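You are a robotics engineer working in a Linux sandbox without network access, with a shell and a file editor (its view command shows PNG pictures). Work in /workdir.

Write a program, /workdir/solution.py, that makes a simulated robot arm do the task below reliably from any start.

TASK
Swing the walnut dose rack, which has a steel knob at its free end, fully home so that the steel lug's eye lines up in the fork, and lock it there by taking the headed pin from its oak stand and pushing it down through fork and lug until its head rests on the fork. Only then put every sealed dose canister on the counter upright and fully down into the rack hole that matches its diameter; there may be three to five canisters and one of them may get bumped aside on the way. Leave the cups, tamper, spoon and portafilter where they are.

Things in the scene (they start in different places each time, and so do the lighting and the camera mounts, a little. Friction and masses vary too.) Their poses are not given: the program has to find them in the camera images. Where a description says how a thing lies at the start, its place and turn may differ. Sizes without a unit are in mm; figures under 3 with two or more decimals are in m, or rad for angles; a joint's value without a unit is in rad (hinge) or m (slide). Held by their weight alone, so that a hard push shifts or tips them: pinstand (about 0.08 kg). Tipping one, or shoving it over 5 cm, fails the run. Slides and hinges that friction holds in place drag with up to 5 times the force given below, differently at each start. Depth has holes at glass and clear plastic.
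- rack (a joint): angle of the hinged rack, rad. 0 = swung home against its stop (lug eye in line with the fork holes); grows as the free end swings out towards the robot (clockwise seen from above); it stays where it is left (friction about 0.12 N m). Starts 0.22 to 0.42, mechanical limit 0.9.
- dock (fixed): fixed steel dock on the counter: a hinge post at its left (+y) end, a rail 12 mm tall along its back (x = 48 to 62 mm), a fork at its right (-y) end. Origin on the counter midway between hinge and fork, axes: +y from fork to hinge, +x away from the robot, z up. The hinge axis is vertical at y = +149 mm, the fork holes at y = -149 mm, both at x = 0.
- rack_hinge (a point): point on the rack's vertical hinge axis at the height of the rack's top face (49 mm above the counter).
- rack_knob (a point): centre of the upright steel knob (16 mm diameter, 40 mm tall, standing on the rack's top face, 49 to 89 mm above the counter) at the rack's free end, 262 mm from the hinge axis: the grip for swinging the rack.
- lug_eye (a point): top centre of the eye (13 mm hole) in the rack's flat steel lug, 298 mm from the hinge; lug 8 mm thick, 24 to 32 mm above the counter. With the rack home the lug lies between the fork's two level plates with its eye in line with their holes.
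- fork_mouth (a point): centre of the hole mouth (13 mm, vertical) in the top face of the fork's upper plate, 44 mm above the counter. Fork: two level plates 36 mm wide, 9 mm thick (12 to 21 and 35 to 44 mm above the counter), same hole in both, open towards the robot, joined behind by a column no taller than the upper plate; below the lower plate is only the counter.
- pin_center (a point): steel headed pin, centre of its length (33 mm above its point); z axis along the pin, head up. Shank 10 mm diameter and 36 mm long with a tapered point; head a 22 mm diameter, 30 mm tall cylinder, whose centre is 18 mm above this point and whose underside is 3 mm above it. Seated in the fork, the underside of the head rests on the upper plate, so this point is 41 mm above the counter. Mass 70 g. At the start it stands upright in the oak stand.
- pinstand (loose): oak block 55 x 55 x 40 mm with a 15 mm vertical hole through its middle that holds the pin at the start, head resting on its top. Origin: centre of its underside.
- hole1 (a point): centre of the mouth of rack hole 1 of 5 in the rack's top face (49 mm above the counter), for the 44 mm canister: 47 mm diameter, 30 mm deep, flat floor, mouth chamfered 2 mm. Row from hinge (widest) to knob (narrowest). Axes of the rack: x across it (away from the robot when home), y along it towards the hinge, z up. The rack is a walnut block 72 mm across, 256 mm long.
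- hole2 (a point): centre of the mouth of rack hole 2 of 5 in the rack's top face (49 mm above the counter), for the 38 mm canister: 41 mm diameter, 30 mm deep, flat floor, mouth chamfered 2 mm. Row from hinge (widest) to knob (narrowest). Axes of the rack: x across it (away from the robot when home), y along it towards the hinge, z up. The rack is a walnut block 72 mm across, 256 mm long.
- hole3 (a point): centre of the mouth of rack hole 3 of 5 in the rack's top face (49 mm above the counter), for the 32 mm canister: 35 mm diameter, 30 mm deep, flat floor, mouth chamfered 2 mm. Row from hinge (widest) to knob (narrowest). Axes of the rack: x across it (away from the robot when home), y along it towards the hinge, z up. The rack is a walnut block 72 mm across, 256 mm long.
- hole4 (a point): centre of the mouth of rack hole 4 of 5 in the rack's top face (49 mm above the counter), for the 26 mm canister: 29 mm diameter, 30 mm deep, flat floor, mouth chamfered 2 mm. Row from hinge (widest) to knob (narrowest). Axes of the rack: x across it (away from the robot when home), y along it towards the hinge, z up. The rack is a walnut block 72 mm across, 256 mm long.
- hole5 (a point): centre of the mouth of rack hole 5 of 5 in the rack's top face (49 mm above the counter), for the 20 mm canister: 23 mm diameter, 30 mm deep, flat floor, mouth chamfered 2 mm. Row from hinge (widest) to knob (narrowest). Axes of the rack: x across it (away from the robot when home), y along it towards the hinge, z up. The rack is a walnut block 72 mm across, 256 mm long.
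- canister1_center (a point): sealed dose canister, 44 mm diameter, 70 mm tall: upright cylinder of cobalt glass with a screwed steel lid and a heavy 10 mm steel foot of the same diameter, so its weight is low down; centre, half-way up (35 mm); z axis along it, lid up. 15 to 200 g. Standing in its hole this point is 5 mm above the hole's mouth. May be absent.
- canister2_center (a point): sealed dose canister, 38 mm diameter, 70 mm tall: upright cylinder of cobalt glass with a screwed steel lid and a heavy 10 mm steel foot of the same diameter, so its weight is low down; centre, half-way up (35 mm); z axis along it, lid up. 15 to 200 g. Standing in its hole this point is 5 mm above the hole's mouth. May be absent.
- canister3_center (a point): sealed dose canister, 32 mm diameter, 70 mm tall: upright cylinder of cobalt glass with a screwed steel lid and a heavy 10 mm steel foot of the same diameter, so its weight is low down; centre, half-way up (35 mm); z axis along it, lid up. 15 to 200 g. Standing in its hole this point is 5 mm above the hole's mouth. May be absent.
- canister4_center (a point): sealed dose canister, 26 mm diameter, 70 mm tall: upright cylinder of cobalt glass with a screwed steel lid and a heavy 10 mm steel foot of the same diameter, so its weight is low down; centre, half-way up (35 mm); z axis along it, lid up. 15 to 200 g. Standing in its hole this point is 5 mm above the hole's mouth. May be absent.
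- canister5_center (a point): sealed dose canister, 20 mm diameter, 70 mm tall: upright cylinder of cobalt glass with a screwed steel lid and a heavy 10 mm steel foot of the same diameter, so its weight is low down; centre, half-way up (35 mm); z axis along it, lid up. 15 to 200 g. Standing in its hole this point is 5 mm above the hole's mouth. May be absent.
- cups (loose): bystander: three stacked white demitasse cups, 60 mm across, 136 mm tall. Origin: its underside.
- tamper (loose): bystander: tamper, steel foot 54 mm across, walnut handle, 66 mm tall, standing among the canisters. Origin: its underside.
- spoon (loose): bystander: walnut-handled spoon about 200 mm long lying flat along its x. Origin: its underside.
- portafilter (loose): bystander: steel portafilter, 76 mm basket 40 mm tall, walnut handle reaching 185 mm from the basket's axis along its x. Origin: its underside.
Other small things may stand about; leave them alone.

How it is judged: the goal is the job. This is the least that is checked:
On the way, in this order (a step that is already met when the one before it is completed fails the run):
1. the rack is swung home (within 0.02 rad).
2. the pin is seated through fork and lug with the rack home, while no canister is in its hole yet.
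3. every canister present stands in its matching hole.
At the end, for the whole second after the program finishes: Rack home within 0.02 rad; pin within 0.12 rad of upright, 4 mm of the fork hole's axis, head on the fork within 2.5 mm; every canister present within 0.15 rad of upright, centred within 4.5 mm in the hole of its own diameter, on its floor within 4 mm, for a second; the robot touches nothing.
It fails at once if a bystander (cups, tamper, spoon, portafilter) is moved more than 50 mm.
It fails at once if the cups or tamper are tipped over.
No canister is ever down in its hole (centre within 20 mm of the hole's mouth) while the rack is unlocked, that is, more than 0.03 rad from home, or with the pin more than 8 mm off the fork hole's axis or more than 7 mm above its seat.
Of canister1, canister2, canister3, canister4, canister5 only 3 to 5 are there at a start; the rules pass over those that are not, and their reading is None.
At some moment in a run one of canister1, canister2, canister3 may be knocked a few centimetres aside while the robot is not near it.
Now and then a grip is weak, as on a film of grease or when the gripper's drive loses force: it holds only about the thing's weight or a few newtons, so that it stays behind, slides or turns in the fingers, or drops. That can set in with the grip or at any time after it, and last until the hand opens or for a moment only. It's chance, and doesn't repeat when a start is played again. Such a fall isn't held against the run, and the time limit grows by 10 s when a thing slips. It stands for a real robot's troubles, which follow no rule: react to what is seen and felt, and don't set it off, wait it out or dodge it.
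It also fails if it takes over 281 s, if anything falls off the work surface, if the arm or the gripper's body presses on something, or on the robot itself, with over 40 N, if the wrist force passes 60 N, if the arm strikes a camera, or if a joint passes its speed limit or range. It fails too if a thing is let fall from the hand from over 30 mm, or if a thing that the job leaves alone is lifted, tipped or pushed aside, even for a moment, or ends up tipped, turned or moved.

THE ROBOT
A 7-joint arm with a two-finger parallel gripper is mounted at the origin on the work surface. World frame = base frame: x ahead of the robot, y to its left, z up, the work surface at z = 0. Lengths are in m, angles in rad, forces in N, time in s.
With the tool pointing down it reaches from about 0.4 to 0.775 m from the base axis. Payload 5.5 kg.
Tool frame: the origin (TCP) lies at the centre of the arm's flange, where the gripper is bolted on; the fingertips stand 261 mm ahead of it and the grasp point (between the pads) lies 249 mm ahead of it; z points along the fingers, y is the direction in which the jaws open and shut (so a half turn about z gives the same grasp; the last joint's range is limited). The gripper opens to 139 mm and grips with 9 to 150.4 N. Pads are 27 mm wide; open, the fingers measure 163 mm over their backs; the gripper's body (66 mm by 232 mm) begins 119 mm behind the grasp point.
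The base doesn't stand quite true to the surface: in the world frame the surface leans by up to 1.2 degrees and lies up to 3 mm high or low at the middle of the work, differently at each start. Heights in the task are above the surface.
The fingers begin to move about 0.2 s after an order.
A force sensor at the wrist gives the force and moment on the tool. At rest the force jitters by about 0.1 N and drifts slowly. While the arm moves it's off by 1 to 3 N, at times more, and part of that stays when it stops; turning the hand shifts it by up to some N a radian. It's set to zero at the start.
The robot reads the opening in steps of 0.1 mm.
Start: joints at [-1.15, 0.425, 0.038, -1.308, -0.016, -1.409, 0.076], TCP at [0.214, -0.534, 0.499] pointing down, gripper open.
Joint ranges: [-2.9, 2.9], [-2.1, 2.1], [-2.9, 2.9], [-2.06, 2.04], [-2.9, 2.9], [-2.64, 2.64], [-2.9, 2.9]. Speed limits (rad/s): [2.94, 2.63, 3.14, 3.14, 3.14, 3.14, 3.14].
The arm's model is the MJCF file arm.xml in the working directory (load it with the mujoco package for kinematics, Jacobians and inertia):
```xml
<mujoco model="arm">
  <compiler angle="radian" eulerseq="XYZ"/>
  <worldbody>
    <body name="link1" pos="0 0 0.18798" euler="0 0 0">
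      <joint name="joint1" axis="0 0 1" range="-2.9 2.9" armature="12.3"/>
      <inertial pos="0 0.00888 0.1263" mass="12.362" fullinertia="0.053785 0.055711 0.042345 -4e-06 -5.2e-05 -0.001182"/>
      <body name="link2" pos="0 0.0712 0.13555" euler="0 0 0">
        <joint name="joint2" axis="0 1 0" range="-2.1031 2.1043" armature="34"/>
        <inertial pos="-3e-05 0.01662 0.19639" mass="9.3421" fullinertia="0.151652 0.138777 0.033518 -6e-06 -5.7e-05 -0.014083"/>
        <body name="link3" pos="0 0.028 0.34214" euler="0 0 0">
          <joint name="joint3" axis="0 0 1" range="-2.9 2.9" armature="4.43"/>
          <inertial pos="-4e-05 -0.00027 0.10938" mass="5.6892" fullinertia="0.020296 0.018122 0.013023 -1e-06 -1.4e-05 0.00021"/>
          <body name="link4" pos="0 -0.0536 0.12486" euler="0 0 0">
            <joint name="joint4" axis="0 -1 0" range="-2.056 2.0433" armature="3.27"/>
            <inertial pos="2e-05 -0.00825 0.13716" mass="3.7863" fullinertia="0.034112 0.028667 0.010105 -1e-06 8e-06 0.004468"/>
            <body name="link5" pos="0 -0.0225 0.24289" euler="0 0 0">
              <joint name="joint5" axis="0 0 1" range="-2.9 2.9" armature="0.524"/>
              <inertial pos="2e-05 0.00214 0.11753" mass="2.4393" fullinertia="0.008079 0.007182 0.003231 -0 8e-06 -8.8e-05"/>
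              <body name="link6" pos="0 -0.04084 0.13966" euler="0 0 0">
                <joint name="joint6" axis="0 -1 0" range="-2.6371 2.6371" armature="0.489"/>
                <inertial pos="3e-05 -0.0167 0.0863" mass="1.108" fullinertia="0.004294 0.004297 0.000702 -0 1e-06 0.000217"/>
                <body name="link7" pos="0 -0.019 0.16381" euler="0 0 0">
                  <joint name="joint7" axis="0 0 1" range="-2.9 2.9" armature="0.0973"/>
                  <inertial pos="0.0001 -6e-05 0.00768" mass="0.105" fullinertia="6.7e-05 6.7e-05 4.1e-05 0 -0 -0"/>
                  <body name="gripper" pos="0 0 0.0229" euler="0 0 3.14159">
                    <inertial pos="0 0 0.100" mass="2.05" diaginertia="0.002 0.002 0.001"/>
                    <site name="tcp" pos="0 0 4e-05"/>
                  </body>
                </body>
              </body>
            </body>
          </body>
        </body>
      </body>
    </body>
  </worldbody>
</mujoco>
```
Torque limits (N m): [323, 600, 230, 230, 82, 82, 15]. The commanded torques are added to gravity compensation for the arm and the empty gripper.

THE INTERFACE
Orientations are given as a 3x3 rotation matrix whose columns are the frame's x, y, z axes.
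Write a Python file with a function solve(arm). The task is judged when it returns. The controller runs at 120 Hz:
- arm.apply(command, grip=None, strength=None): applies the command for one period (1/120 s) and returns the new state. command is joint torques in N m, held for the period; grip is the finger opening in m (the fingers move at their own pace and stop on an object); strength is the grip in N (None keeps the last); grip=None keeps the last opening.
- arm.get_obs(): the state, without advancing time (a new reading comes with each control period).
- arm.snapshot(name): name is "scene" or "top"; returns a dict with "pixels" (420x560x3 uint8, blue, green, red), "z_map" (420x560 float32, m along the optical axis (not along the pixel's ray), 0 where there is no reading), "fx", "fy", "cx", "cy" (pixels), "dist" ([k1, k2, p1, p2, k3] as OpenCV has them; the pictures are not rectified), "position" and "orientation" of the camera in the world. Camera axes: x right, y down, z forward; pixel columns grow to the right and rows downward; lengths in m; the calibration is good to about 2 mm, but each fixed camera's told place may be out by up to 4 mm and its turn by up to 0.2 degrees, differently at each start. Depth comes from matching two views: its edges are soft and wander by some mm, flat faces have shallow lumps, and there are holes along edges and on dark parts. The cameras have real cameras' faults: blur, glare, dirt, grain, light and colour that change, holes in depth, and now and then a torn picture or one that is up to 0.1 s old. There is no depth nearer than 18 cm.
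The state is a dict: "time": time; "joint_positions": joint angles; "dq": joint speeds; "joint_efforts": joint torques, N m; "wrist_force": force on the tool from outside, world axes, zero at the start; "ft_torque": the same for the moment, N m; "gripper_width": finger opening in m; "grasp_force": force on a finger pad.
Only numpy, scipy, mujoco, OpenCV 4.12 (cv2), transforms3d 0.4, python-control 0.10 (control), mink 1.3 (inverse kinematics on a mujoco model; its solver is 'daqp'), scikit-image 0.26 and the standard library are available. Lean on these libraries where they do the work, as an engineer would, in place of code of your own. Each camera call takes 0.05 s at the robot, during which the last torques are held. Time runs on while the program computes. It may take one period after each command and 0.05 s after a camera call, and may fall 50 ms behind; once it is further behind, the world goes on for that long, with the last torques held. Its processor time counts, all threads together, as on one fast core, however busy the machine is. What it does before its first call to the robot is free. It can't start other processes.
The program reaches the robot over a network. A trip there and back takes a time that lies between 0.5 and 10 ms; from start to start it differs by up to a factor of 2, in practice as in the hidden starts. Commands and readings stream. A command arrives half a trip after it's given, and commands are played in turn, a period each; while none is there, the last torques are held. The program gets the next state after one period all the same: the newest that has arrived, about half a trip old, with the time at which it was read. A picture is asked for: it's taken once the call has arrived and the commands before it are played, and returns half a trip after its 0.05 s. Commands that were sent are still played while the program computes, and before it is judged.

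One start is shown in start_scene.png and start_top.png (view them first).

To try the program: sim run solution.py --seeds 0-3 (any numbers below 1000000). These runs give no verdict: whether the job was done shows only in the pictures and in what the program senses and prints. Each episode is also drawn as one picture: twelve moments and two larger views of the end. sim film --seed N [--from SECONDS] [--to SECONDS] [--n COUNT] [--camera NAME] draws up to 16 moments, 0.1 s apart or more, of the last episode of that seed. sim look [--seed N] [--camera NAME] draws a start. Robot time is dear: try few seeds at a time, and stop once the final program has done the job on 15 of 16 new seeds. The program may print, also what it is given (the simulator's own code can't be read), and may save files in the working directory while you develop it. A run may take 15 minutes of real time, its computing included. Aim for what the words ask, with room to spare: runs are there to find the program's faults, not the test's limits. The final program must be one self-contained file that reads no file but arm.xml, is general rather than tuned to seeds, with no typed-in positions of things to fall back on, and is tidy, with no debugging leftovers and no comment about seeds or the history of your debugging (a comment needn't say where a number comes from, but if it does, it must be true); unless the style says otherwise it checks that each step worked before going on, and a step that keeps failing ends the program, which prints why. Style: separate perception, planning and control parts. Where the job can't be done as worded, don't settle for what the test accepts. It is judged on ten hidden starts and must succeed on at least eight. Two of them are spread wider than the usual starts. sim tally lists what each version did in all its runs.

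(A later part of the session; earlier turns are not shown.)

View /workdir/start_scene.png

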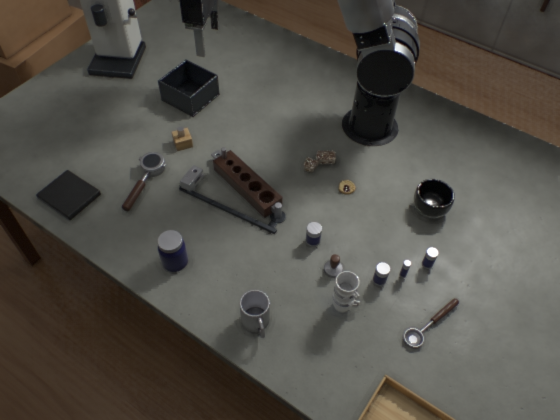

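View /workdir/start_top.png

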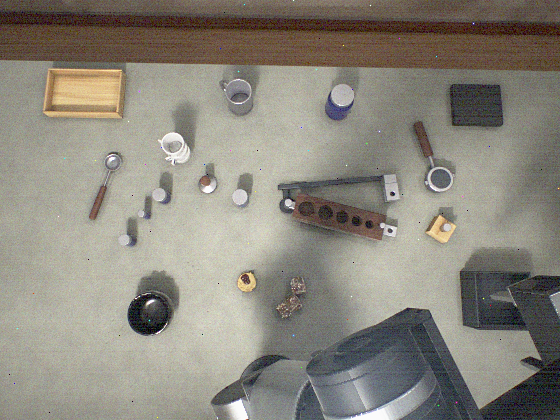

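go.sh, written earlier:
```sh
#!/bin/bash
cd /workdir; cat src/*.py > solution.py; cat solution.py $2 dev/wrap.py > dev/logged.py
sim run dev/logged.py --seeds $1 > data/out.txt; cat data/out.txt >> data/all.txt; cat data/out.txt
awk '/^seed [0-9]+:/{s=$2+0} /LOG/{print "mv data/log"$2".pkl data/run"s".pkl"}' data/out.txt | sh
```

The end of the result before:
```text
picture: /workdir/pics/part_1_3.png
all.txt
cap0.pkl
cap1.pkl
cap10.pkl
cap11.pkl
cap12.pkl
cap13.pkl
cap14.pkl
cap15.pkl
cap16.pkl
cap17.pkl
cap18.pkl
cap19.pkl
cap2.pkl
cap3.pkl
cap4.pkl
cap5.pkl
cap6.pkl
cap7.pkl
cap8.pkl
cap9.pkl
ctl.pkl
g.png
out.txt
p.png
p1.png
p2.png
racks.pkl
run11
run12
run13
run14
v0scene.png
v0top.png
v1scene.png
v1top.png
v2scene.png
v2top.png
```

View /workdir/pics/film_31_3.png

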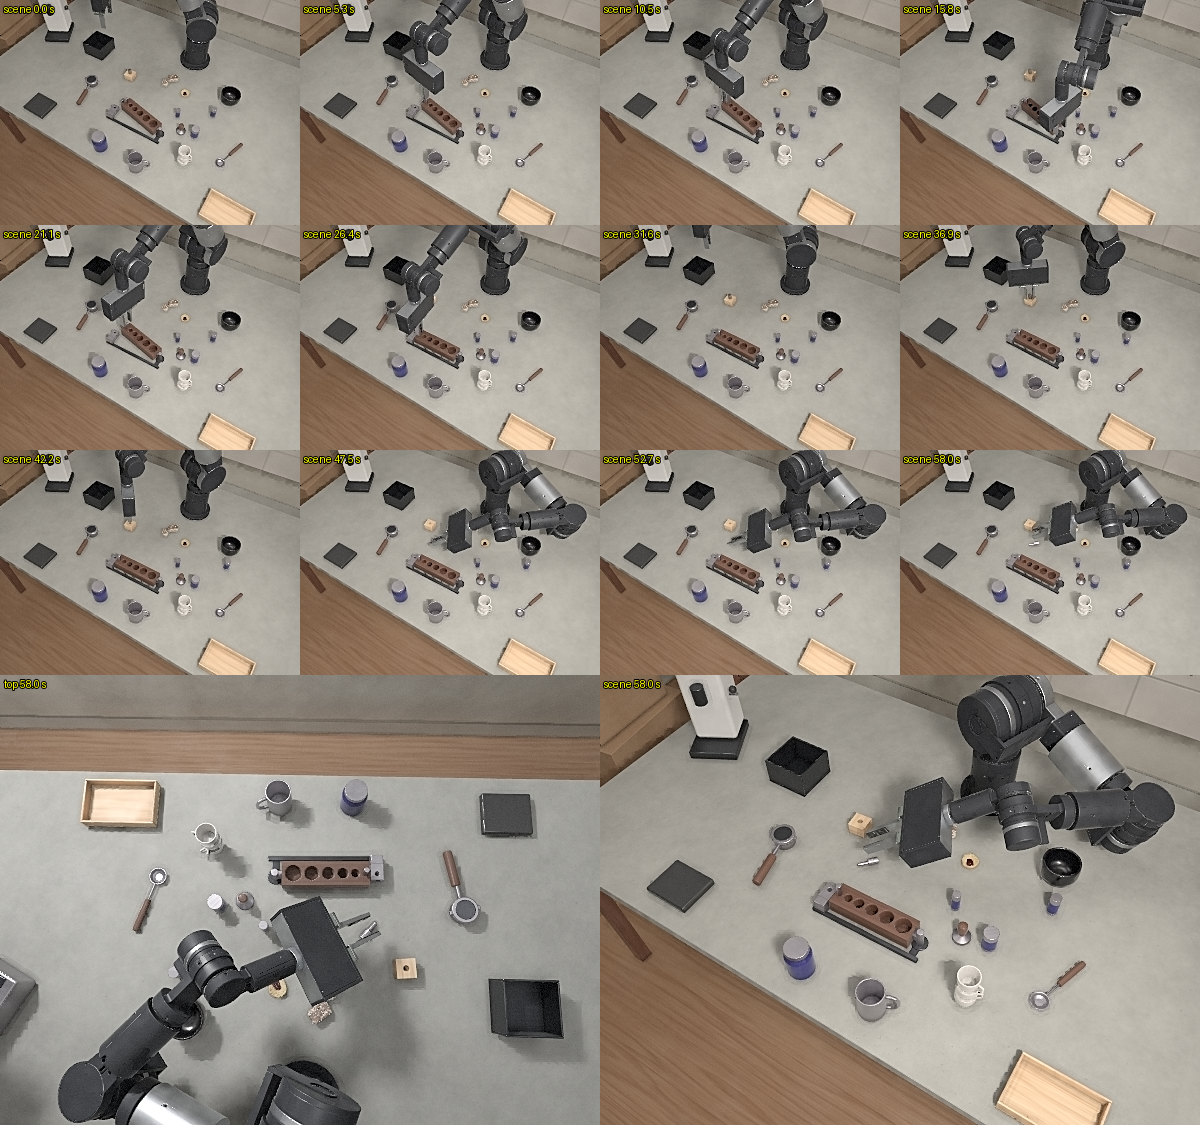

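```bash
cd /workdir; python - <<'E'
p='src/d_ctl.py';s=open(p).read()
s=s.replace('''    def pose(self, joints):''','''    def can_follow(self, poses):
        """Whether the arm, elbow up, can move through the poses and keep well off its limits."""
        azimuth = np.arctan2(poses[0][1], poses[0][0])
        joints = np.array([azimuth, 0.5, 0, -1.4, 0, -1.25, azimuth - poses[0][3] - np.pi / 2])
        margin = self.model.jnt_range[:, 1] - [0.2, 0.2, 2.6, 0.04, 0.2, 0.2, 0.15]
        waypoints = [self.pose(joints), *poses]
        waypoints[0][3] = poses[0][3]
        for start, end in zip(waypoints, waypoints[1:]):
            for pose in np.linspace(start, end, 20):
                if np.any(np.abs(joints) > margin) or joints[3] > -0.35 or joints[5] > -0.3:
                    return False
                joints = self.towards(joints, pose)
        return True

    def pose(self, joints):''')
s=s.replace("        pose = hand_pose(pose[:2], pose[2], self.nearest_yaw(pose, pose[3]))\n        if self.target[2] < TRAVEL_HEIGHT - 0.001:\n            self.move_z(TRAVEL_HEIGHT, 0.3)\n","""        if self.target[2] < TRAVEL_HEIGHT - 0.001:
            self.follow(hand_pose(self.target[:2], TRAVEL_HEIGHT, self.target[3]), 0.3)
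""")
s=s.replace("yaw, limit=2.3):","yaw):").replace("np.abs(wrist) - limit","np.abs(wrist) - 2.3")
open(p,'w').write(s)
p='src/e_job.py';s=open(p).read()
s=s.replace("            self.robot.travel(self.lookout)\n","""            xy = self.lookout[:2]
            self.robot.travel(hand_pose(xy, self.lookout[2], self.robot.nearest_yaw(xy, self.lookout[3])))
""")
open(p,'w').write(s)
p='dev/wrap.py';s=open(p).read()
s=s.replace("except Exception:","except BaseException:");open(p,'w').write(s)
p='dev/lay.py';s=open(p).read()
s=s.replace("p[4]=0.95;","p[4]=0.9*np.sign(np.cos(p[3]));").replace("    r.follow(p,.05);","    assert r.kinematics.can_follow([r.target,p])\n    r.follow(p,.05);").replace("    r.move_z(.19);p=r.target.copy();p[4]=0;r.follow(p,.1)\n","")
s=s.replace("[.47,-.2]),0.5","[.5,-.2]),0.0").replace("(([.45,-.08],-.3),([.46,.03],.4),([.47,.14],0.2))","(([.5,-.08],-.01),([.5,.04],.3),([.47,.16],0.5))")
open(p,'w').write(s)
E
python - <<'E'
import sys;sys.path.insert(0,'dev')
from lk import *
k=Kinematics()
for xy,yaw in (([.5,-.2],0),([.5,-.08],0),([.5,.04],.3),([.47,.16],.5)):
    print([k.can_follow([hand_pose(xy,.066,yaw+f),hand_pose(xy,.06,yaw+f,t*np.cos(f))]) for f in (0,-np.pi) for t in (.9,-.9)])
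E
dev/go.sh 3 dev/lay.py;  python dev/lk.py 3 300 >/dev/null
```

View /workdir/data/g.png

```text
[True, True, True, True]
[True, True, True, True]
[True, True, True, True]
[True, True, True, True]
seed 3: ran (95.69 s, 9.25 s of it while the program computed)
  peaks (forces smoothed over 0.04 s; joint_speed as a share of its limit): {'wrist_N': 11.68, 'joint_speed': 0.54}
  printed:
       0.7 s  found the rack 0.24 rad from home
      19.9 s  touch corrects the cameras by [-1.6  1.7 -2.2] mm
      32.8 s  the rack is home 0.0059 0.0004
      44.4 s  the load is unsteady and there is no place to put it down: going on
      94.1 s  stopped: the grip on x is weak
    LOG 80184
seed 3 drawn, picture: /workdir/pics/film_32_3.png
1 run
```

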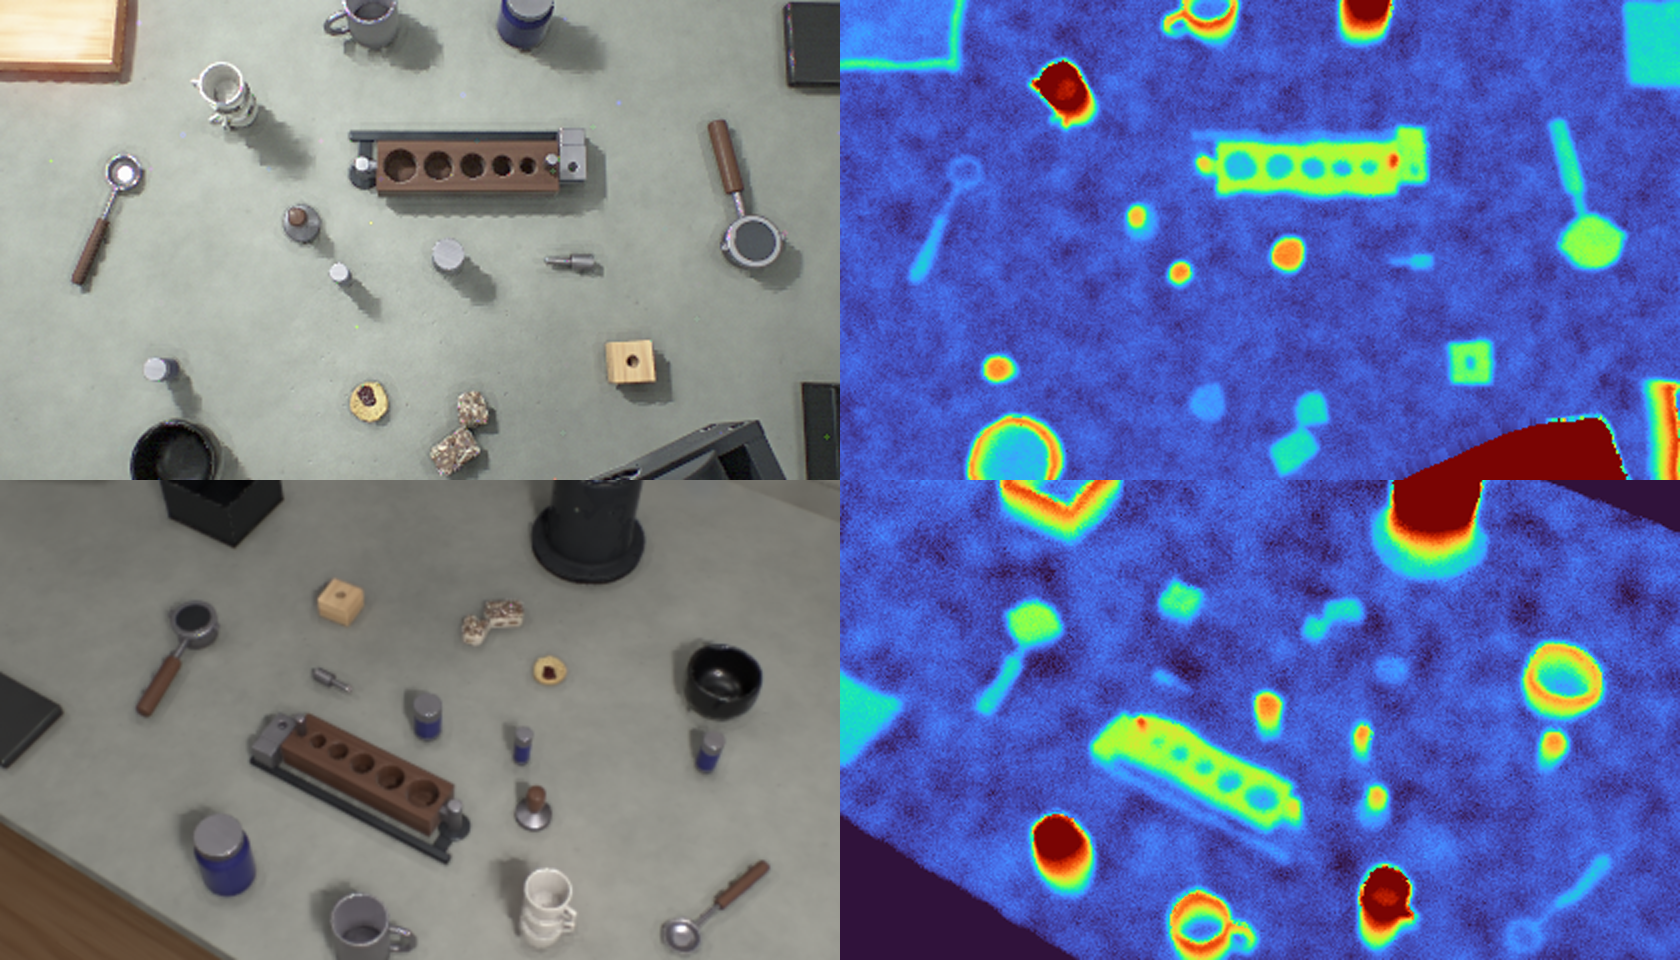

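```bash
cd /workdir; python dev/pl.py 3 40 58; python - <<'E'
p='src/a_head.py';s=open(p).read()
s=s.replace('''@dataclass
class Survey:''','''@dataclass
class Fallen:
    """A canister or the pin lying on the counter. `angle` is the heading of its lid or head."""
    xy: np.ndarray
    angle: float
    diameter: float
    length: float


@dataclass
class Survey:''').replace("STAND_TOP, STAND_WIDTH","SHANK_DIAMETER, PIN_LENGTH = 0.010, HEAD_HEIGHT + SHANK_LENGTH\nSTAND_TOP, STAND_WIDTH")
open(p,'w').write(s)
p='src/b_perc.py';s=open(p).read()
s+='''def fit_fallen(view, known, seed, diameter, is_pin):
    """Fit a lying canister or pin to the depth picture near `seed`. Returns it and the misfit."""
    length = PIN_LENGTH if is_pin else CANISTER_HEIGHT
    along, across = np.mgrid[-0.046:0.047:CELL, -0.032:0.033:CELL]
    radius = np.where(is_pin & (along < length / 2 - HEAD_HEIGHT), SHANK_DIAMETER, diameter) / 2
    inside = (np.abs(along) < length / 2) & (np.abs(across) < radius)
    model = ndimage.gaussian_filter(inside * (diameter / 2 + np.sqrt(np.abs(radius ** 2 - across ** 2))), 1.7)

    def misfit(x):
        xy = seed + x[:2] / 100 + along[..., None] * heading(x[2]) + across[..., None] * heading(x[2] + np.pi / 2)
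        error = view.sample(view.height, at_height(xy, diameter / 2)) - model
        return np.sqrt(np.mean(np.where(known[cell_of(xy)], np.minimum(error, 0), error) ** 2))

    starts = sorted(([x, y, angle] for x in (-1, 0, 1) for y in (-1, 0, 1)
                     for angle in np.linspace(0, 2 * np.pi, 16, endpoint=False)), key=lambda x: misfit(np.array(x)))
    best = min((optimize.minimize(misfit, start, method="Nelder-Mead", options=dict(
        initial_simplex=start + np.r_[np.zeros((1, 3)), np.diag([0.5, 0.5, 0.2])], xatol=0.01, fatol=1.0))
        for start in starts[:3]), key=lambda result: result.fun)
    return Fallen(seed + best.x[:2] / 100, best.x[2], diameter, length), best.fun / np.sqrt(np.mean(model ** 2))


def lid_first(views, canister):
    return canister


def find_fallen(scene, earlier, diameters, is_pin):
    """The canister or pin that lies where an earlier look showed bare counter."""
    known = ndimage.maximum_filter(earlier.clutter, 9) > 0.007
    blobs, count = ndimage.label((scene.clutter > 0.011) & ~known)
    fits = []
    for blob in (blobs == label for label in range(1, count + 1)):
        seed, height = GRID[blob].mean(0), scene.clutter[blob].max()
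        if blob.sum() * CELL ** 2 > 1.5e-4 and REACH[0] - 0.05 < np.linalg.norm(seed) < REACH[1]:
            fits += [fit_fallen(scene.views[0], known, seed, diameter, is_pin)
                     for diameter in diameters if abs(diameter - height) < 0.009]
    thing, misfit = min(fits, key=lambda fit: fit[1], default=(None, np.inf))
    print(thing, misfit)
    if misfit > 0.5:
        raise Failure(f"{'the pin' if is_pin else 'a canister'} is missing and cannot be found")
    return thing if is_pin else lid_first(scene.views, thing)


'''
open(p,'w').write(s)

p='src/c_plan.py';s=open(p).read()
s=s.replace('''    return heights[np.linalg.norm(GRID - xy, axis=-1) < radius].max() < 0.009''','''    near = tuple(slice(max(i - 40, 0), i + 41) for i in cell_of(xy))
    return heights[near][np.linalg.norm(GRID[near] - xy, axis=-1) < radius].max() < 0.009''')
s=s.replace("JAW_GAP = 0.008 ","LEAN = 0.65            # tilt at which a fallen thing is gripped; a quarter turn then stands it up\nJAW_GAP = 0.008 ")
s+='''def box(*spans):
    return np.stack(np.meshgrid(*(np.linspace(a, b, int((b - a) / 0.008) + 2) for a, b in spans)), -1).reshape(-1, 3)


def hand_fits(heights, pose, opening, margin):
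    """Whether the fingers, the gripper's body and the wrist keep clear of obstacles at a pose."""
    finger = box((-PAD_WIDTH / 2 - margin, PAD_WIDTH / 2 + margin),
                 (opening / 2, opening / 2 + FINGER_THICKNESS + margin), (-BODY_SETBACK, TIP_LENGTH))
    body = box(*((-size / 2 - 0.01, size / 2 + 0.01) for size in BODY_SIZE), (-GRASP_OFFSET, 0.015 - BODY_SETBACK))
    wrist = box((-0.06, 0.06), (-0.06, 0.06), (-0.35, -GRASP_OFFSET))
    points = np.r_[finger, finger * [1, -1, 1], body, wrist] @ hand_rotation(pose).T + pose[:3]
    below = heights[cell_of(points[:, :2])]
    return not np.any((below > 0.009) & (points[:, 2] < below + 0.005))


def without_fallen(scene, earlier, thing):
    """Height map of everything but a fallen thing."""
    along, across = (np.abs((GRID - thing.xy) @ heading(thing.angle + turn)) for turn in (0, np.pi / 2))
    footprint = (along < thing.length / 2 + 0.015) & (across < thing.diameter / 2 + 0.015)
    return obstacles(replace(scene, clutter=np.where(footprint, earlier.clutter, scene.clutter)), None)


def plan_righting(heights, thing, can_follow, stand=None):
    """Poses that stand a fallen thing up, or None: reach, grip, lift, turn, and hold upright.

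    `stand` is where its lower end is to go, by default on the counter where it lies.
    """
    axis, hang = heading(thing.angle), thing.length - GRIP_DEPTH
    xy = thing.xy + axis * (thing.length / 2 - GRIP_DEPTH)
    z = max(thing.diameter / 2, 0.003 + np.hypot(TIP_LENGTH, PAD_WIDTH / 2))
    upright = np.r_[xy, hang] if stand is None else stand + np.r_[axis * (thing.diameter / 2 - z), hang]
    high = upright[2] + (0.03 if stand is None else 0.07)
    opening = thing.diameter + 3 * JAW_GAP
    for half_turns in range(-4, 3):
        yaw, sign = thing.angle + np.pi / 2 + half_turns * np.pi, (-1) ** (half_turns % 2)
        grip = hand_pose(xy, z, yaw, sign * LEAN)
        held = hand_pose(upright[:2], upright[2], yaw, sign * (LEAN - np.pi / 2))
        poses = [grip - np.r_[0.06 * hand_rotation(grip)[:, 2], 0, 0], grip,
                 hand_pose(xy, high, *grip[3:]), hand_pose(held[:2], high, *held[3:]), held]
        retreat = held - np.r_[0.05 * hand_rotation(held)[:, 2], 0, 0]
        if (abs(np.arctan2(xy[1], xy[0]) - yaw - np.pi / 2) < 2.6 and hand_fits(heights, grip, opening, 0.004)
                and hand_fits(heights, held + [0, 0, 0.015, 0, 0], opening, 0.0) and can_follow([*poses, retreat])):
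            return poses
    return None


def plan_relaying(heights, thing, can_follow, stand=None):
    """A better place for a fallen thing: poses to grip and lay it down, the opening, and plan_righting()."""
    z = max(thing.diameter / 2, TIP_LENGTH + 0.004)
    head = thing.length / 2 - HEAD_HEIGHT / 2
    grips = [(shift, np.pi / 2, thing.diameter) for shift in ((0, -0.015, head) if stand is None else (head,))]
    for (shift, turn, width), gap in product([*grips, (0, 0, thing.length)], (JAW_GAP, 0.005)):
        pick = hand_pose(thing.xy + shift * heading(thing.angle), z, thing.angle + turn)
        if hand_fits(heights, pick, width + 2 * gap, 0.003):
            break
    else:
        raise Failure("there is no room for the fingers beside the fallen part")

    places = [replace(thing, xy=np.array([x, y]), angle=angle)
              for x in np.arange(REACH[0] + 0.03, REACH[1] - 0.15, 0.03) for y in np.arange(-0.32, 0.33, 0.04)
              for angle in np.arange(-np.pi, np.pi, np.pi / 8)
              if abs(np.cos(angle - np.arctan2(y, x))) < 0.45]
    places.sort(key=lambda p: np.linalg.norm(p.xy - thing.xy) - 0.05 * np.cos(p.angle - thing.angle))
    for place in places:
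        if is_free(heights, place.xy, 0.06) and (righting := plan_righting(heights, place, can_follow, stand)):
            put = hand_pose(place.xy + shift * heading(place.angle), z, place.angle + turn)
            for first, second in sorted(product(range(-4, 3), repeat=2), key=lambda n: abs(
                    pick[3] - put[3] + np.pi * (n[0] - n[1]))):
                poses = [pick + [0, 0, 0, first * np.pi, 0], put + [0, 0, 0, second * np.pi, 0]]
                if (first - second) % 2 == 0 and can_follow(poses):
                    return *poses, width, width + 2 * gap, righting
    raise Failure("there is no room to stand the fallen part up")


'''
open(p,'w').write(s)
p='src/a_head.py';s=open(p).read()
s=s.replace("import dataclass, replace\n","import dataclass, replace\nfrom itertools import product\n");open(p,'w').write(s)

p='src/e_job.py';s=open(p).read()
s=s.replace("PIN_HANG = SHANK_LENGTH + HEAD_HEIGHT -","PIN_HANG = PIN_LENGTH -")
s=s.replace("def carry(self, heights, goal, yaw, hang, stands_anywhere):","def carry(self, heights, goal, yaw, size, hang, stands_anywhere):").replace("goal, width, hang)","goal, size, hang)").replace("start[3], robot.nearest_yaw(goal, yaw), len","start[3], yaw, len").replace("width / 2 + 0.005","size / 2 + 0.005")
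s=s.replace("self.carry(obstacles(scene, scene.pin), rack.fork, rack.home + np.pi / 2, PIN_HANG, False)","self.carry(obstacles(scene, scene.pin), rack.fork, self.across(rack.fork), HEAD_DIAMETER, PIN_HANG, False)")
s=s.replace("goal, rack.home + np.pi / 2, CANISTER_HANG, True)","goal, self.across(goal), diameter, CANISTER_HANG, True)")
s=s.replace('''    def push_down(''','''    def across(self, xy):
        """The yaw that puts the fingers on either side of the row of holes."""
        return self.robot.nearest_yaw(xy, self.rack.home + np.pi / 2)

    def push_down(''')
s=s.replace("#RECOVERY\n",'''    # Things that fell over

    def stand_up(self, scene, thing, stand=None):
        """Grip a fallen thing with a leaning hand and turn it upright, laying it elsewhere first if need be.

        Returns the pose at which it would rest on the counter, or on `stand`.
        """
        robot, name = self.robot, "the fallen part"
        heights = without_fallen(scene, self.first_look, thing)
        self.scene = None
        poses = plan_righting(heights, thing, robot.kinematics.can_follow, stand)
        if poses is None:
            pick, put, width, robot.opening, poses = plan_relaying(heights, thing, robot.kinematics.can_follow, stand)
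            robot.travel(pick + [0, 0, 0.045, 0, 0])
            self.straddle([0, 0, -0.045], name)
            self.grip([width], name)
            self.carry(heights, put[:2], put[3], thing.length + 0.01, pick[2], True)
            self.set_down(put[2])
        reach, grip, lifted, turned, held = poses
        robot.move_z(max(robot.target[2], 0.07))
        robot.opening = thing.diameter + 3 * JAW_GAP
        robot.travel(reach)
        self.straddle(grip[:3] - reach[:3], name)
        self.grip([thing.diameter], name)
        robot.follow(lifted, 0.1)
        robot.follow(turned, 0.12)
        if robot.width < thing.diameter - 0.004:
            raise Failure(f"{name} slipped out of the hand")
        return held

    def recover_pin(self, scene):
        """Put the fallen pin into the fork, short of its seat: the leaning fingers are in the way."""
        self.say("the pin has fallen")
        pin = find_fallen(scene, self.first_look, [HEAD_DIAMETER], is_pin=True)
        held = self.stand_up(scene, pin, np.r_[self.rack.fork, FORK_TOP - SHANK_LENGTH])
        self.robot.move_z(held[2] + SHANK_LENGTH + 0.015)
        self.insert(held[:2], held[2] + SHANK_LENGTH, held[2], short=0.009)
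        return False

    def recover_canister(self, scene, diameters):
        self.say("a canister has fallen")
        canister = find_fallen(scene, self.first_look, diameters, is_pin=False)
        self.set_down(self.stand_up(scene, canister)[2] - 0.008)
        self.robot.withdraw(0.05)

''')
open(p,'w').write(s)
E
cat > dev/lay.py <<'E'

def lay(self,scene,thing,ds,hang,spot,yaw,t=1.0):
    r=self.robot
    d=self.pick(scene,thing,ds,'x')
    self.carry(obstacles(scene,thing),spot,r.nearest_yaw(spot,yaw),d,hang,True)
    p=r.target.copy();p[4]=t*np.sign(np.cos(p[3]));p[2]=hang*np.cos(t)+d/2*np.sin(abs(t))+.025
    assert r.kinematics.can_follow([r.target,p])
    r.follow(p,.05);r.tare();r.press(0.02,2.5,.02);r.release(.012);r.hold(.5);r.withdraw(.05)
    return True
def run(self):
    self.find_rack();self.calibrate();self.swing_home()
    def f():
        s=self.look();lay(self,s,s.pin,[HEAD_DIAMETER],PIN_HANG,np.array([.5,-.2]),0.0)
    self.attempt('lay',f)
    while not self.attempt("lock", self.lock): pass
    for spot,yaw in (([.5,-.14],-.01),([.5,-.03],.2),([.47,.08],0.3)):
        def f():
            s=self.look();c=min(s.canisters,key=lambda c:c.diameter)
            lay(self,s,c,DIAMETERS,CANISTER_HANG,np.array(spot),yaw,1.1)
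        self.attempt('lay',f)
    self.look()
Job.run=run
E
cat > dev/t5.py <<'E'
import sys;sys.path.insert(0,'dev')
from lk import *
import time
np.set_printoptions(precision=3,suppress=True)
B=bursts(3);f,r,sh=setup(B)
S=[survey([View(B[k][2],f),View(B[k+1][2],f,sh)],r) for k in range(2,len(B)) if B[k][1]=='top']
t=time.process_time();pin=find_fallen(S[1],S[0],[.022],True);print(time.process_time()-t)
k=Kinematics();H=without_fallen(S[1],S[0],pin)
for st in (None,np.r_[r.fork,.008]):
  for a in np.arange(0,6.2,.8):
    th=replace(pin,angle=a);t=time.process_time()
    P=plan_righting(H,th,k.can_follow,st)
    print(a,P[1] if P else plan_relaying(H,th,k.can_follow,st)[:3],round(time.process_time()-t,2))
E
OMP_NUM_THREADS=1 python dev/t5.py
```

View /workdir/data/p.png

```text
Fallen(xy=array([ 0.499, -0.203]), angle=np.float64(4.7309608122255655), diameter=0.022, length=0.066) 0.2680114551458641
0.09389401900000038
0.0 (array([ 0.499, -0.203,  0.016, -1.571,  0.   ]), array([ 0.49 , -0.2  ,  0.016, -0.393,  0.   ]), 0.022) 0.09
0.8 (array([ 0.499, -0.203,  0.016, -3.912,  0.   ]), array([ 0.49 , -0.2  ,  0.016, -3.534,  0.   ]), 0.022) 0.07
1.6 (array([ 0.499, -0.203,  0.016, -3.112,  0.   ]), array([ 0.49 , -0.2  ,  0.016, -3.534,  0.   ]), 0.022) 0.13
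2.4000000000000004 (array([ 0.499, -0.203,  0.016, -2.312,  0.   ]), array([ 0.52 , -0.2  ,  0.016, -3.142,  0.   ]), 0.022) 0.11
3.2 (array([ 0.499, -0.203,  0.016, -1.512,  0.   ]), array([ 0.49 , -0.2  ,  0.016, -0.785,  0.   ]), 0.022) 0.08
4.0 [ 0.486 -0.217  0.021 -3.854 -0.65 ] 0.03
4.800000000000001 (array([ 0.499, -0.203,  0.016, -3.054,  0.   ]), array([ 0.49 , -0.2  ,  0.016, -3.534,  0.   ]), 0.022) 0.18
5.6000000000000005 (array([ 0.499, -0.203,  0.016, -2.254,  0.   ]), array([ 0.52 , -0.2  ,  0.016, -3.142,  0.   ]), 0.022) 0.15
0.0 (array([ 0.517, -0.203,  0.016, -1.571,  0.   ]), array([ 0.497, -0.183,  0.016, -0.393,  0.   ]), 0.022) 0.07
0.8 (array([ 0.511, -0.19 ,  0.016, -3.912,  0.   ]), array([ 0.497, -0.183,  0.016, -3.534,  0.   ]), 0.022) 0.09
1.6 (array([ 0.498, -0.185,  0.016, -3.112,  0.   ]), array([ 0.497, -0.183,  0.016, -3.534,  0.   ]), 0.022) 0.12
2.4000000000000004 (array([ 0.485, -0.191,  0.016, -2.312,  0.   ]), array([ 0.497, -0.183,  0.016, -3.534,  0.   ]), 0.022) 0.15
3.2 (array([ 0.481, -0.204,  0.016, -1.512,  0.   ]), array([ 0.483, -0.217,  0.016, -0.393,  0.   ]), 0.022) 0.11
4.0 (array([ 0.487, -0.217,  0.016, -3.854,  0.   ]), array([ 0.483, -0.217,  0.016, -3.534,  0.   ]), 0.022) 0.07
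4.800000000000001 [ 0.5   -0.222  0.021 -3.054 -0.65 ] 0.03
5.6000000000000005 (array([ 0.513, -0.214,  0.016, -2.254,  0.   ]), array([ 0.49 , -0.218,  0.016, -3.142,  0.   ]), 0.022) 0.08
```

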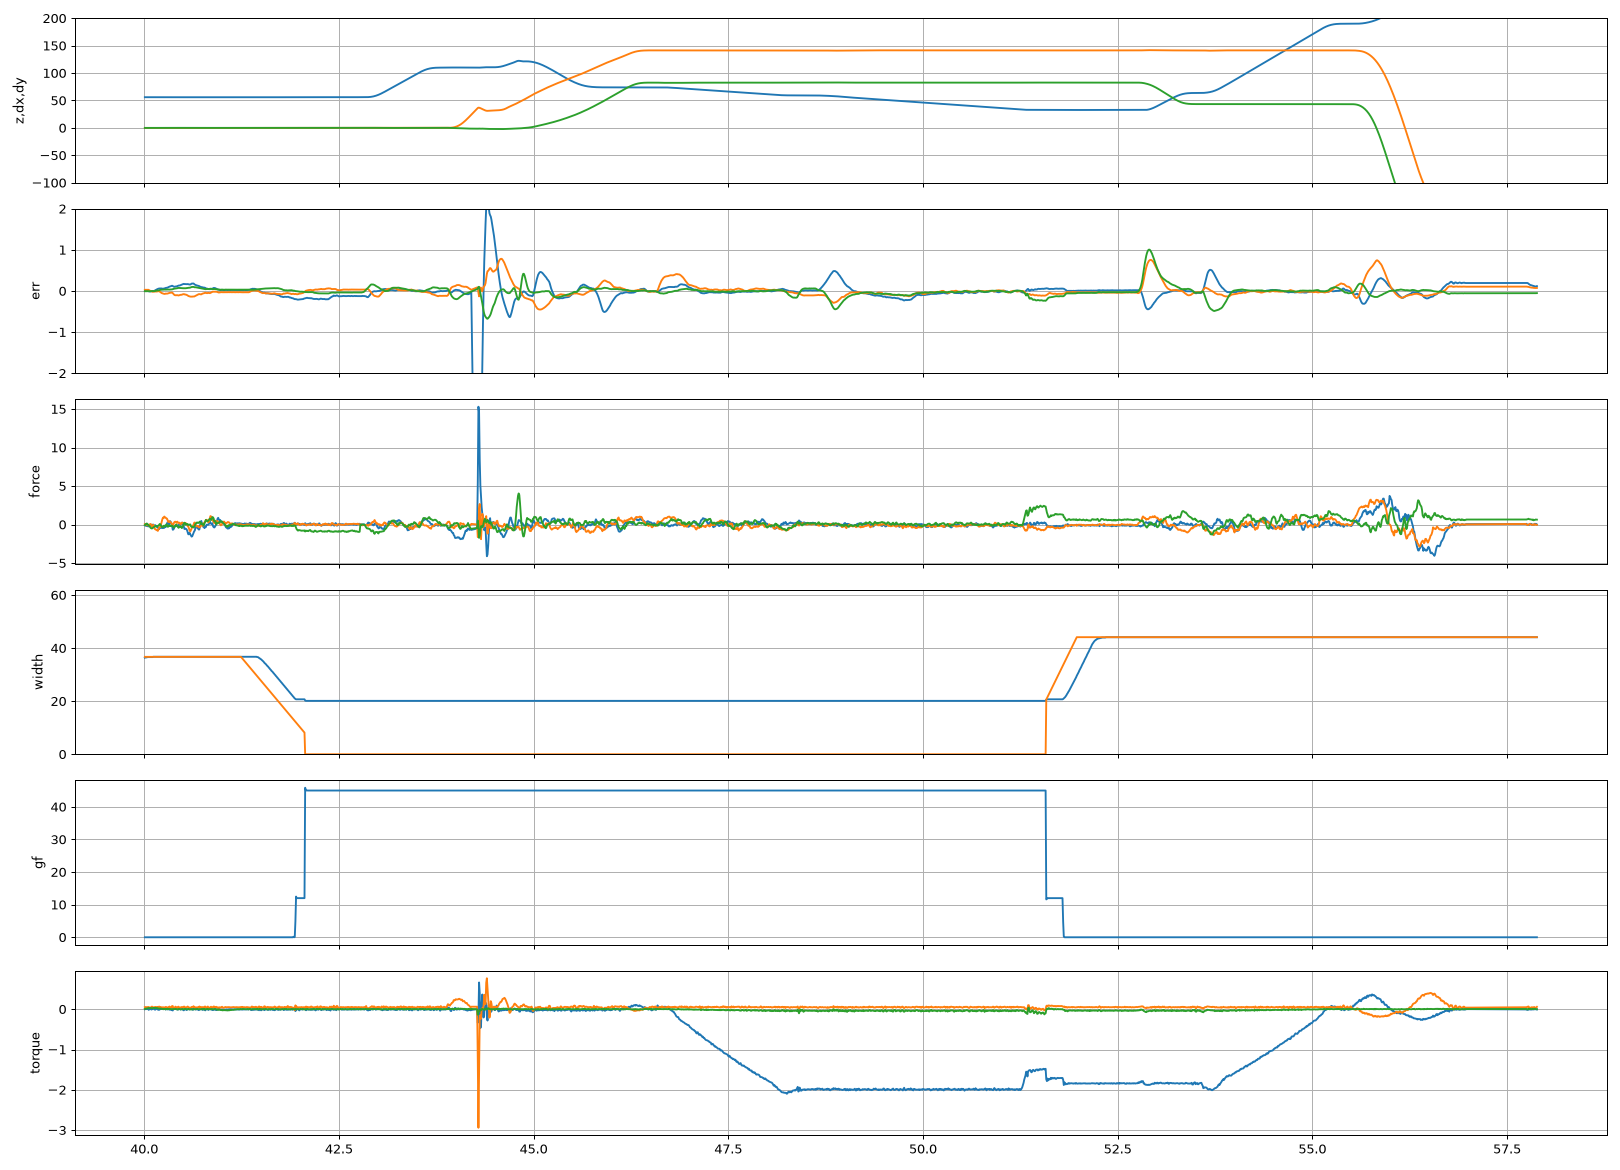

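```bash
cd /workdir; python - <<'E'
import pickle,numpy as np
np.set_printoptions(precision=3,suppress=True,linewidth=170)
L=pickle.load(open('data/run3/L.pkl','rb'));M=L[(L[:,0]>44.1)&(L[:,0]<44.36)]
print(np.c_[M[:,0],M[:,1:4]*1e3,(M[:,1:4]-M[:,6:9])*1e3,M[:,9:12]])
for s in (3,11,12,14):
    L=pickle.load(open(f'data/run{s}/L.pkl','rb'));dt=np.diff(L[:,0]);v=np.linalg.norm(np.diff(L[:,1:4],axis=0),axis=1)*120
    print(s,[(round(float(L[i,0]),1),round(float(dt[i]),3),round(float(v[i]),2)) for i in np.flatnonzero((dt>.01)|(dt<.005))])
L=pickle.load(open('data/run3/L.pkl','rb'));M=L[(L[:,0]>92.5)][::8];print(M[:,[0,12,13]])
E
```

```text
[[  44.108  369.859 -283.375  110.      -0.058    0.102   -0.073   -1.387   -0.041   -0.254]
 [  44.117  370.895 -283.434  110.      -0.068    0.102   -0.068   -1.141   -0.14    -0.217]
 [  44.125  371.966 -283.49   110.      -0.071    0.104   -0.062   -0.832   -0.146   -0.203]
 [  44.133  373.069 -283.544  110.      -0.075    0.105   -0.058   -0.768   -0.267   -0.21 ]
 [  44.142  374.201 -283.595  110.      -0.076    0.097   -0.056   -0.833   -0.092   -0.127]
 [  44.15   375.358 -283.642  110.      -0.078    0.094   -0.053   -0.627   -0.079   -0.008]
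 [  44.158  376.538 -283.686  110.      -0.079    0.08    -0.047   -0.496   -0.074    0.206]
 [  44.167  377.735 -283.725  110.      -0.075    0.07    -0.042   -0.553   -0.031   -0.055]
 [  44.175  378.947 -283.761  110.      -0.068    0.061   -0.034   -0.699   -0.106   -0.235]
 [  44.183  380.172 -283.793  110.      -0.058    0.048   -0.028   -0.615   -0.123   -0.356]
 [  44.192  381.405 -283.82   110.      -0.038    0.04    -0.019   -0.577   -0.048   -0.544]
 [  44.2    382.644 -283.844  110.      -0.021    0.029   -0.014   -0.696    0.089   -0.548]
 [  44.275  383.888 -283.863  110.      -9.808    0.086    0.046   -0.512    0.016   -0.43 ]
 [  44.283  385.134 -283.879  110.      -9.732    0.074    0.061    5.475   -1.63     0.519]
 [  44.292  386.38  -283.891  110.      -9.14    -0.039    0.098   15.298   -1.408   -0.174]
 [  44.3    387.502 -283.899  110.      -7.977   -0.131    0.102   14.516    2.13    -1.733]
 [  44.308  388.5   -283.903  110.      -6.617   -0.048    0.034    8.441    2.674   -1.415]
 [  44.317  389.372 -283.905  110.      -5.307    0.081   -0.051    5.07    -0.548   -0.653]
 [  44.325  390.119 -283.905  110.      -4.043    0.081   -0.131    3.731   -1.895   -0.211]
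 [  44.333  390.742 -283.904  110.      -2.84     0.006   -0.21     2.234   -0.325   -0.192]
 [  44.342  391.24  -283.903  110.      -1.758   -0.007   -0.3      1.395    1.395   -0.341]
 [  44.35   391.614 -283.901  110.      -0.795    0.059   -0.402    1.099    0.979   -0.194]
 [  44.358  391.863 -283.9    110.       0.051    0.105   -0.491    0.638   -0.305    0.177]]
3 [(0.1, 0.442, 0.0), (0.7, 4.192, 1.31), (32.3, 0.383, 0.0), (32.8, 1.125, 0.0), (36.3, 0.433, 0.0), (42.6, 0.017, 0.0), (44.2, 0.075, 0.15), (57.0, 0.767, 0.0), (57.9, 1.917, 0.0), (62.8, 0.433, 0.0), (69.0, 0.017, 0.0), (69.4, 0.058, 0.03), (83.2, 0.492, 0.0), (83.8, 1.267, 0.0), (87.9, 0.125, 0.0)]
11 [(0.1, 0.458, 0.0), (0.8, 2.625, 0.37), (30.2, 0.55, 0.0), (30.9, 0.683, 0.0), (34.0, 0.125, 0.0), (41.8, 0.017, 0.0), (52.5, 0.425, 0.0), (53.1, 0.825, 0.0), (56.6, 0.125, 0.0), (64.3, 0.017, 0.0), (74.1, 0.275, 0.0), (74.5, 0.908, 0.0), (78.4, 0.125, 0.0), (81.8, 0.017, 0.0), (93.9, 0.283, 0.0), (94.3, 1.192, 0.0), (98.5, 0.125, 0.0), (106.3, 0.017, 0.0), (119.8, 0.358, 0.0)]
12 [(0.1, 0.442, 0.0), (0.7, 2.275, 0.49), (29.6, 0.533, 0.0), (30.3, 1.008, 0.0), (33.8, 0.125, 0.0), (41.6, 0.017, 0.0), (53.2, 0.542, 0.0), (53.8, 0.975, 0.0), (57.6, 0.125, 0.0), (65.4, 0.017, 0.0), (76.0, 0.875, 0.0), (77.0, 1.433, 0.0), (81.3, 0.125, 0.0), (89.2, 0.017, 0.0), (100.2, 0.375, 0.0), (100.7, 0.775, 0.0), (104.8, 0.125, 0.0), (112.5, 0.017, 0.0), (125.6, 0.375, 0.0), (126.1, 0.617, 0.0), (130.0, 0.125, 0.0), (137.8, 0.017, 0.0), (150.7, 0.583, 0.0), (151.4, 1.075, 0.0), (155.5, 0.125, 0.0), (163.2, 0.017, 0.0), (175.6, 0.883, 0.0)]
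14 [(0.1, 0.458, 0.0), (0.8, 2.075, 0.4), (29.9, 0.558, 0.0), (30.6, 0.9, 0.0), (33.8, 0.125, 0.0), (41.6, 0.017, 0.0), (51.4, 0.508, 0.0), (52.1, 0.883, 0.0), (56.0, 0.125, 0.0), (63.8, 0.017, 0.0), (76.3, 0.417, 0.0), (76.9, 1.058, 0.0), (81.1, 0.125, 0.0), (84.4, 0.017, 0.0), (97.2, 0.975, 0.0), (98.4, 1.4, 0.0), (102.8, 0.167, 0.0), (110.7, 0.017, 0.0), (121.8, 0.383, 0.0)]
[[92.508  0.042  0.   ]
 [92.575  0.042  0.   ]
 [92.642  0.042  0.   ]
 [92.708  0.041  0.   ]
 [92.775  0.039  0.   ]
 [92.842  0.037  0.   ]
 [92.908  0.035  0.   ]
 [92.975  0.033  0.   ]
 [93.042  0.03   0.   ]
 [93.108  0.028  0.   ]
 [93.175  0.026 12.45 ]
 [93.242  0.026 11.99 ]
 [93.308  0.025 45.002]
 [93.375  0.025 27.108]
 [93.442  0.026 16.94 ]
 [93.508  0.026 16.473]
 [93.575  0.026 16.445]
 [93.642  0.026 11.787]
 [93.708  0.026 12.   ]
 [93.775  0.026 12.   ]
 [93.842  0.026 12.   ]
 [93.908  0.028  0.   ]
 [93.975  0.032  0.   ]
 [94.042  0.036  0.   ]
 [94.108  0.04   0.   ]]
```

```bash
cd /workdir; python - <<'E'
p='src/d_ctl.py';s=open(p).read()
s=s.replace('''        """Track a hand pose for one period."""
        self.target = np.array(pose)
''','''        """Track a hand pose for one period. Returns how many periods that took."""
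        began, advance = self.time, pose - self.target
        self.target = np.array(pose)
''')
s=s.replace('''- self.reading)

''','''- self.reading)

        # When the program has stalled the arm has coasted on: take up the motion from there.
        periods = round((self.time - began) / PERIOD)
        if periods < 3 or np.abs(self.speeds).max() < 0.01:
            return 1
        self.joints += (periods - 1) * change
        self.target += (periods - 1) * advance
        return periods

''')
s=s.replace('''        for u, step in zip(np.cumsum(pace), pace):
            self.step(path(u))
            if stop and stop():
                for braking in u + step * np.cumsum(np.linspace(0.9, 0, 10)):
                    self.step(path(min(braking, 1.0)))
                return False
''','''        progress, tick = np.cumsum(pace), 0
        while tick < len(pace):
            periods = self.step(path(progress[tick]))
            tick = min(tick + periods, max(tick + 1, len(pace) - 1))
            if stop and tick < len(pace) and stop():
                for u in progress[tick - 1] + pace[tick] * np.cumsum(np.linspace(0.9, 0, 10)):
                    self.step(path(min(u, 1.0)))
                return False
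''')
s=s.replace('''            self.step(start + np.r_[np.multiply(offset, gone / distance), 0, 0])
''','''            gone += (self.step(start + np.r_[np.multiply(offset, gone / distance), 0, 0]) - 1) * pace * PERIOD
''')
s=s.replace('''            self.step(hand_pose(pivot + radius * heading(angle), z, angle + skew))
''','''            periods = self.step(hand_pose(pivot + radius * heading(angle), z, angle + skew))
            angle += (periods - 1) * speed * PERIOD / radius
''')
s=s.replace("        self.integral[:] = 0\n","        self.integral, self.speeds = np.zeros((2, 7))\n")
s=s.replace('''        self.state = self.arm.apply(np.zeros(7))
''','''        self.state = self.arm.apply(np.zeros(7))
        self.resting = True
''').replace("        began, advance = self.time, pose - self.target\n","        began, advance = self.time, pose - self.target\n        rested, self.resting = self.resting, False\n").replace("periods < 3 or np.abs(self.speeds).max() < 0.01","periods < 3 or rested").replace("        self.reading, self.bias = np.zeros((2, 3))\n","        self.reading, self.bias = np.zeros((2, 3))\n        self.resting = True\n")
open(p,'w').write(s)
p='src/e_job.py';s=open(p).read()
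a=s.index("        opening = robot.width\n");b=s.index("    def set_down")
s=s[:a]+'''        opening = robot.width
        for _ in range(ATTEMPTS):
            width = robot.squeeze(FIRM_GRIP if firmly else LIGHT_GRIP)
            error = np.abs(np.asarray(diameters) - PAD_GIVE - width)
            if error.min() < 0.002 and not (firmly and robot.grip_is_weak):
                return diameters[error.argmin()]
            robot.release((opening - width) / 2)
            if error.min() >= 0.002:
                raise Failure(f"the fingers closed to {1000 * width:.1f} mm instead of on {name}")
            self.say(f"the grip on {name} is weak: gripping again")
        raise Failure(f"the grip on {name} stays weak")

'''+s[b:]
s=s.replace('''    job = Job(arm)
    try:
        job.run()
    except (Failure, Stuck) as reason:
        job.say(f"stopped: {reason}")
''','''    job = Job(arm)
    gc.disable()   # a collection in mid-motion would stall the servo
    try:
        job.run()
    except (Failure, Stuck) as reason:
        job.say(f"stopped: {reason}")
    finally:
        gc.enable()
''')
open(p,'w').write(s)
p='src/a_head.py';s=open(p).read()
s=s.replace("from dataclasses","import gc\nfrom dataclasses");open(p,'w').write(s)
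E
dev/go.sh 3 dev/lay.py;  python dev/lk.py 3 300 >/dev/null
```

View /workdir/data/g.png

```text
seed 3: ran (4.25 s, 1.99 s of it while the program computed)
  peaks (forces smoothed over 0.04 s; joint_speed as a share of its limit): {'wrist_N': 14.69, 'joint_speed': 0.26}
  printed:
       0.7 s  found the rack 0.24 rad from home
    Traceback (most recent call last):
      File "/workdir/dev/logged.py", line 1491, in solve
        try: _solve(A())
             ~~~~~~^^^^^
      File "/workdir/dev/logged.py", line 1448, in solve
        job.run()
        ~~~~~~~^^
      File "/workdir/dev/logged.py", line 1463, in run
        self.find_rack();self.calibrate();self.swing_home()
                         ~~~~~~~~~~~~~~^^
      File "/workdir/dev/logged.py", line 1208, in calibrate
        robot.shift_frame([0, 0, self.feel_top(knob.xy, knob.top, rack.angle, 0.014)])
                                 ~~~~~~~~~~~~~^^^^^^^^^^^^^^^^^^^^^^^^^^^^^^^^^^^^^^
      File "/workdir/dev/logged.py", line 1180, in feel_top
        self.hover(xy, top + TIP_LENGTH + margin, yaw, 0.0)
        ~~~~~~~~~~^^^^^^^^^^^^^^^^^^^^^^^^^^^^^^^^^^^^^^^^^
      File "/workdir/dev/logged.py", line 1164, in hover
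        robot.travel(pose)
        ~~~~~~~~~~~~^^^^^^
      File "/workdir/dev/logged.py", line 993, in travel
        self.run(arc, seconds.max(), 0.7)
        ~~~~~~~~^^^^^^^^^^^^^^^^^^^^^^^^^
      File "/workdir/dev/logged.py", line 956, in run
        tick = min(tick + periods, max(tick + 1, len(pace) - 1))
                   ~~~~~^~~~~~~~~
    TypeError: unsupported operand type(s) for +: 'int' and 'NoneType'
    
    LOG 80184
seed 3 drawn, picture: /workdir/pics/film_33_3.png
1 run
```

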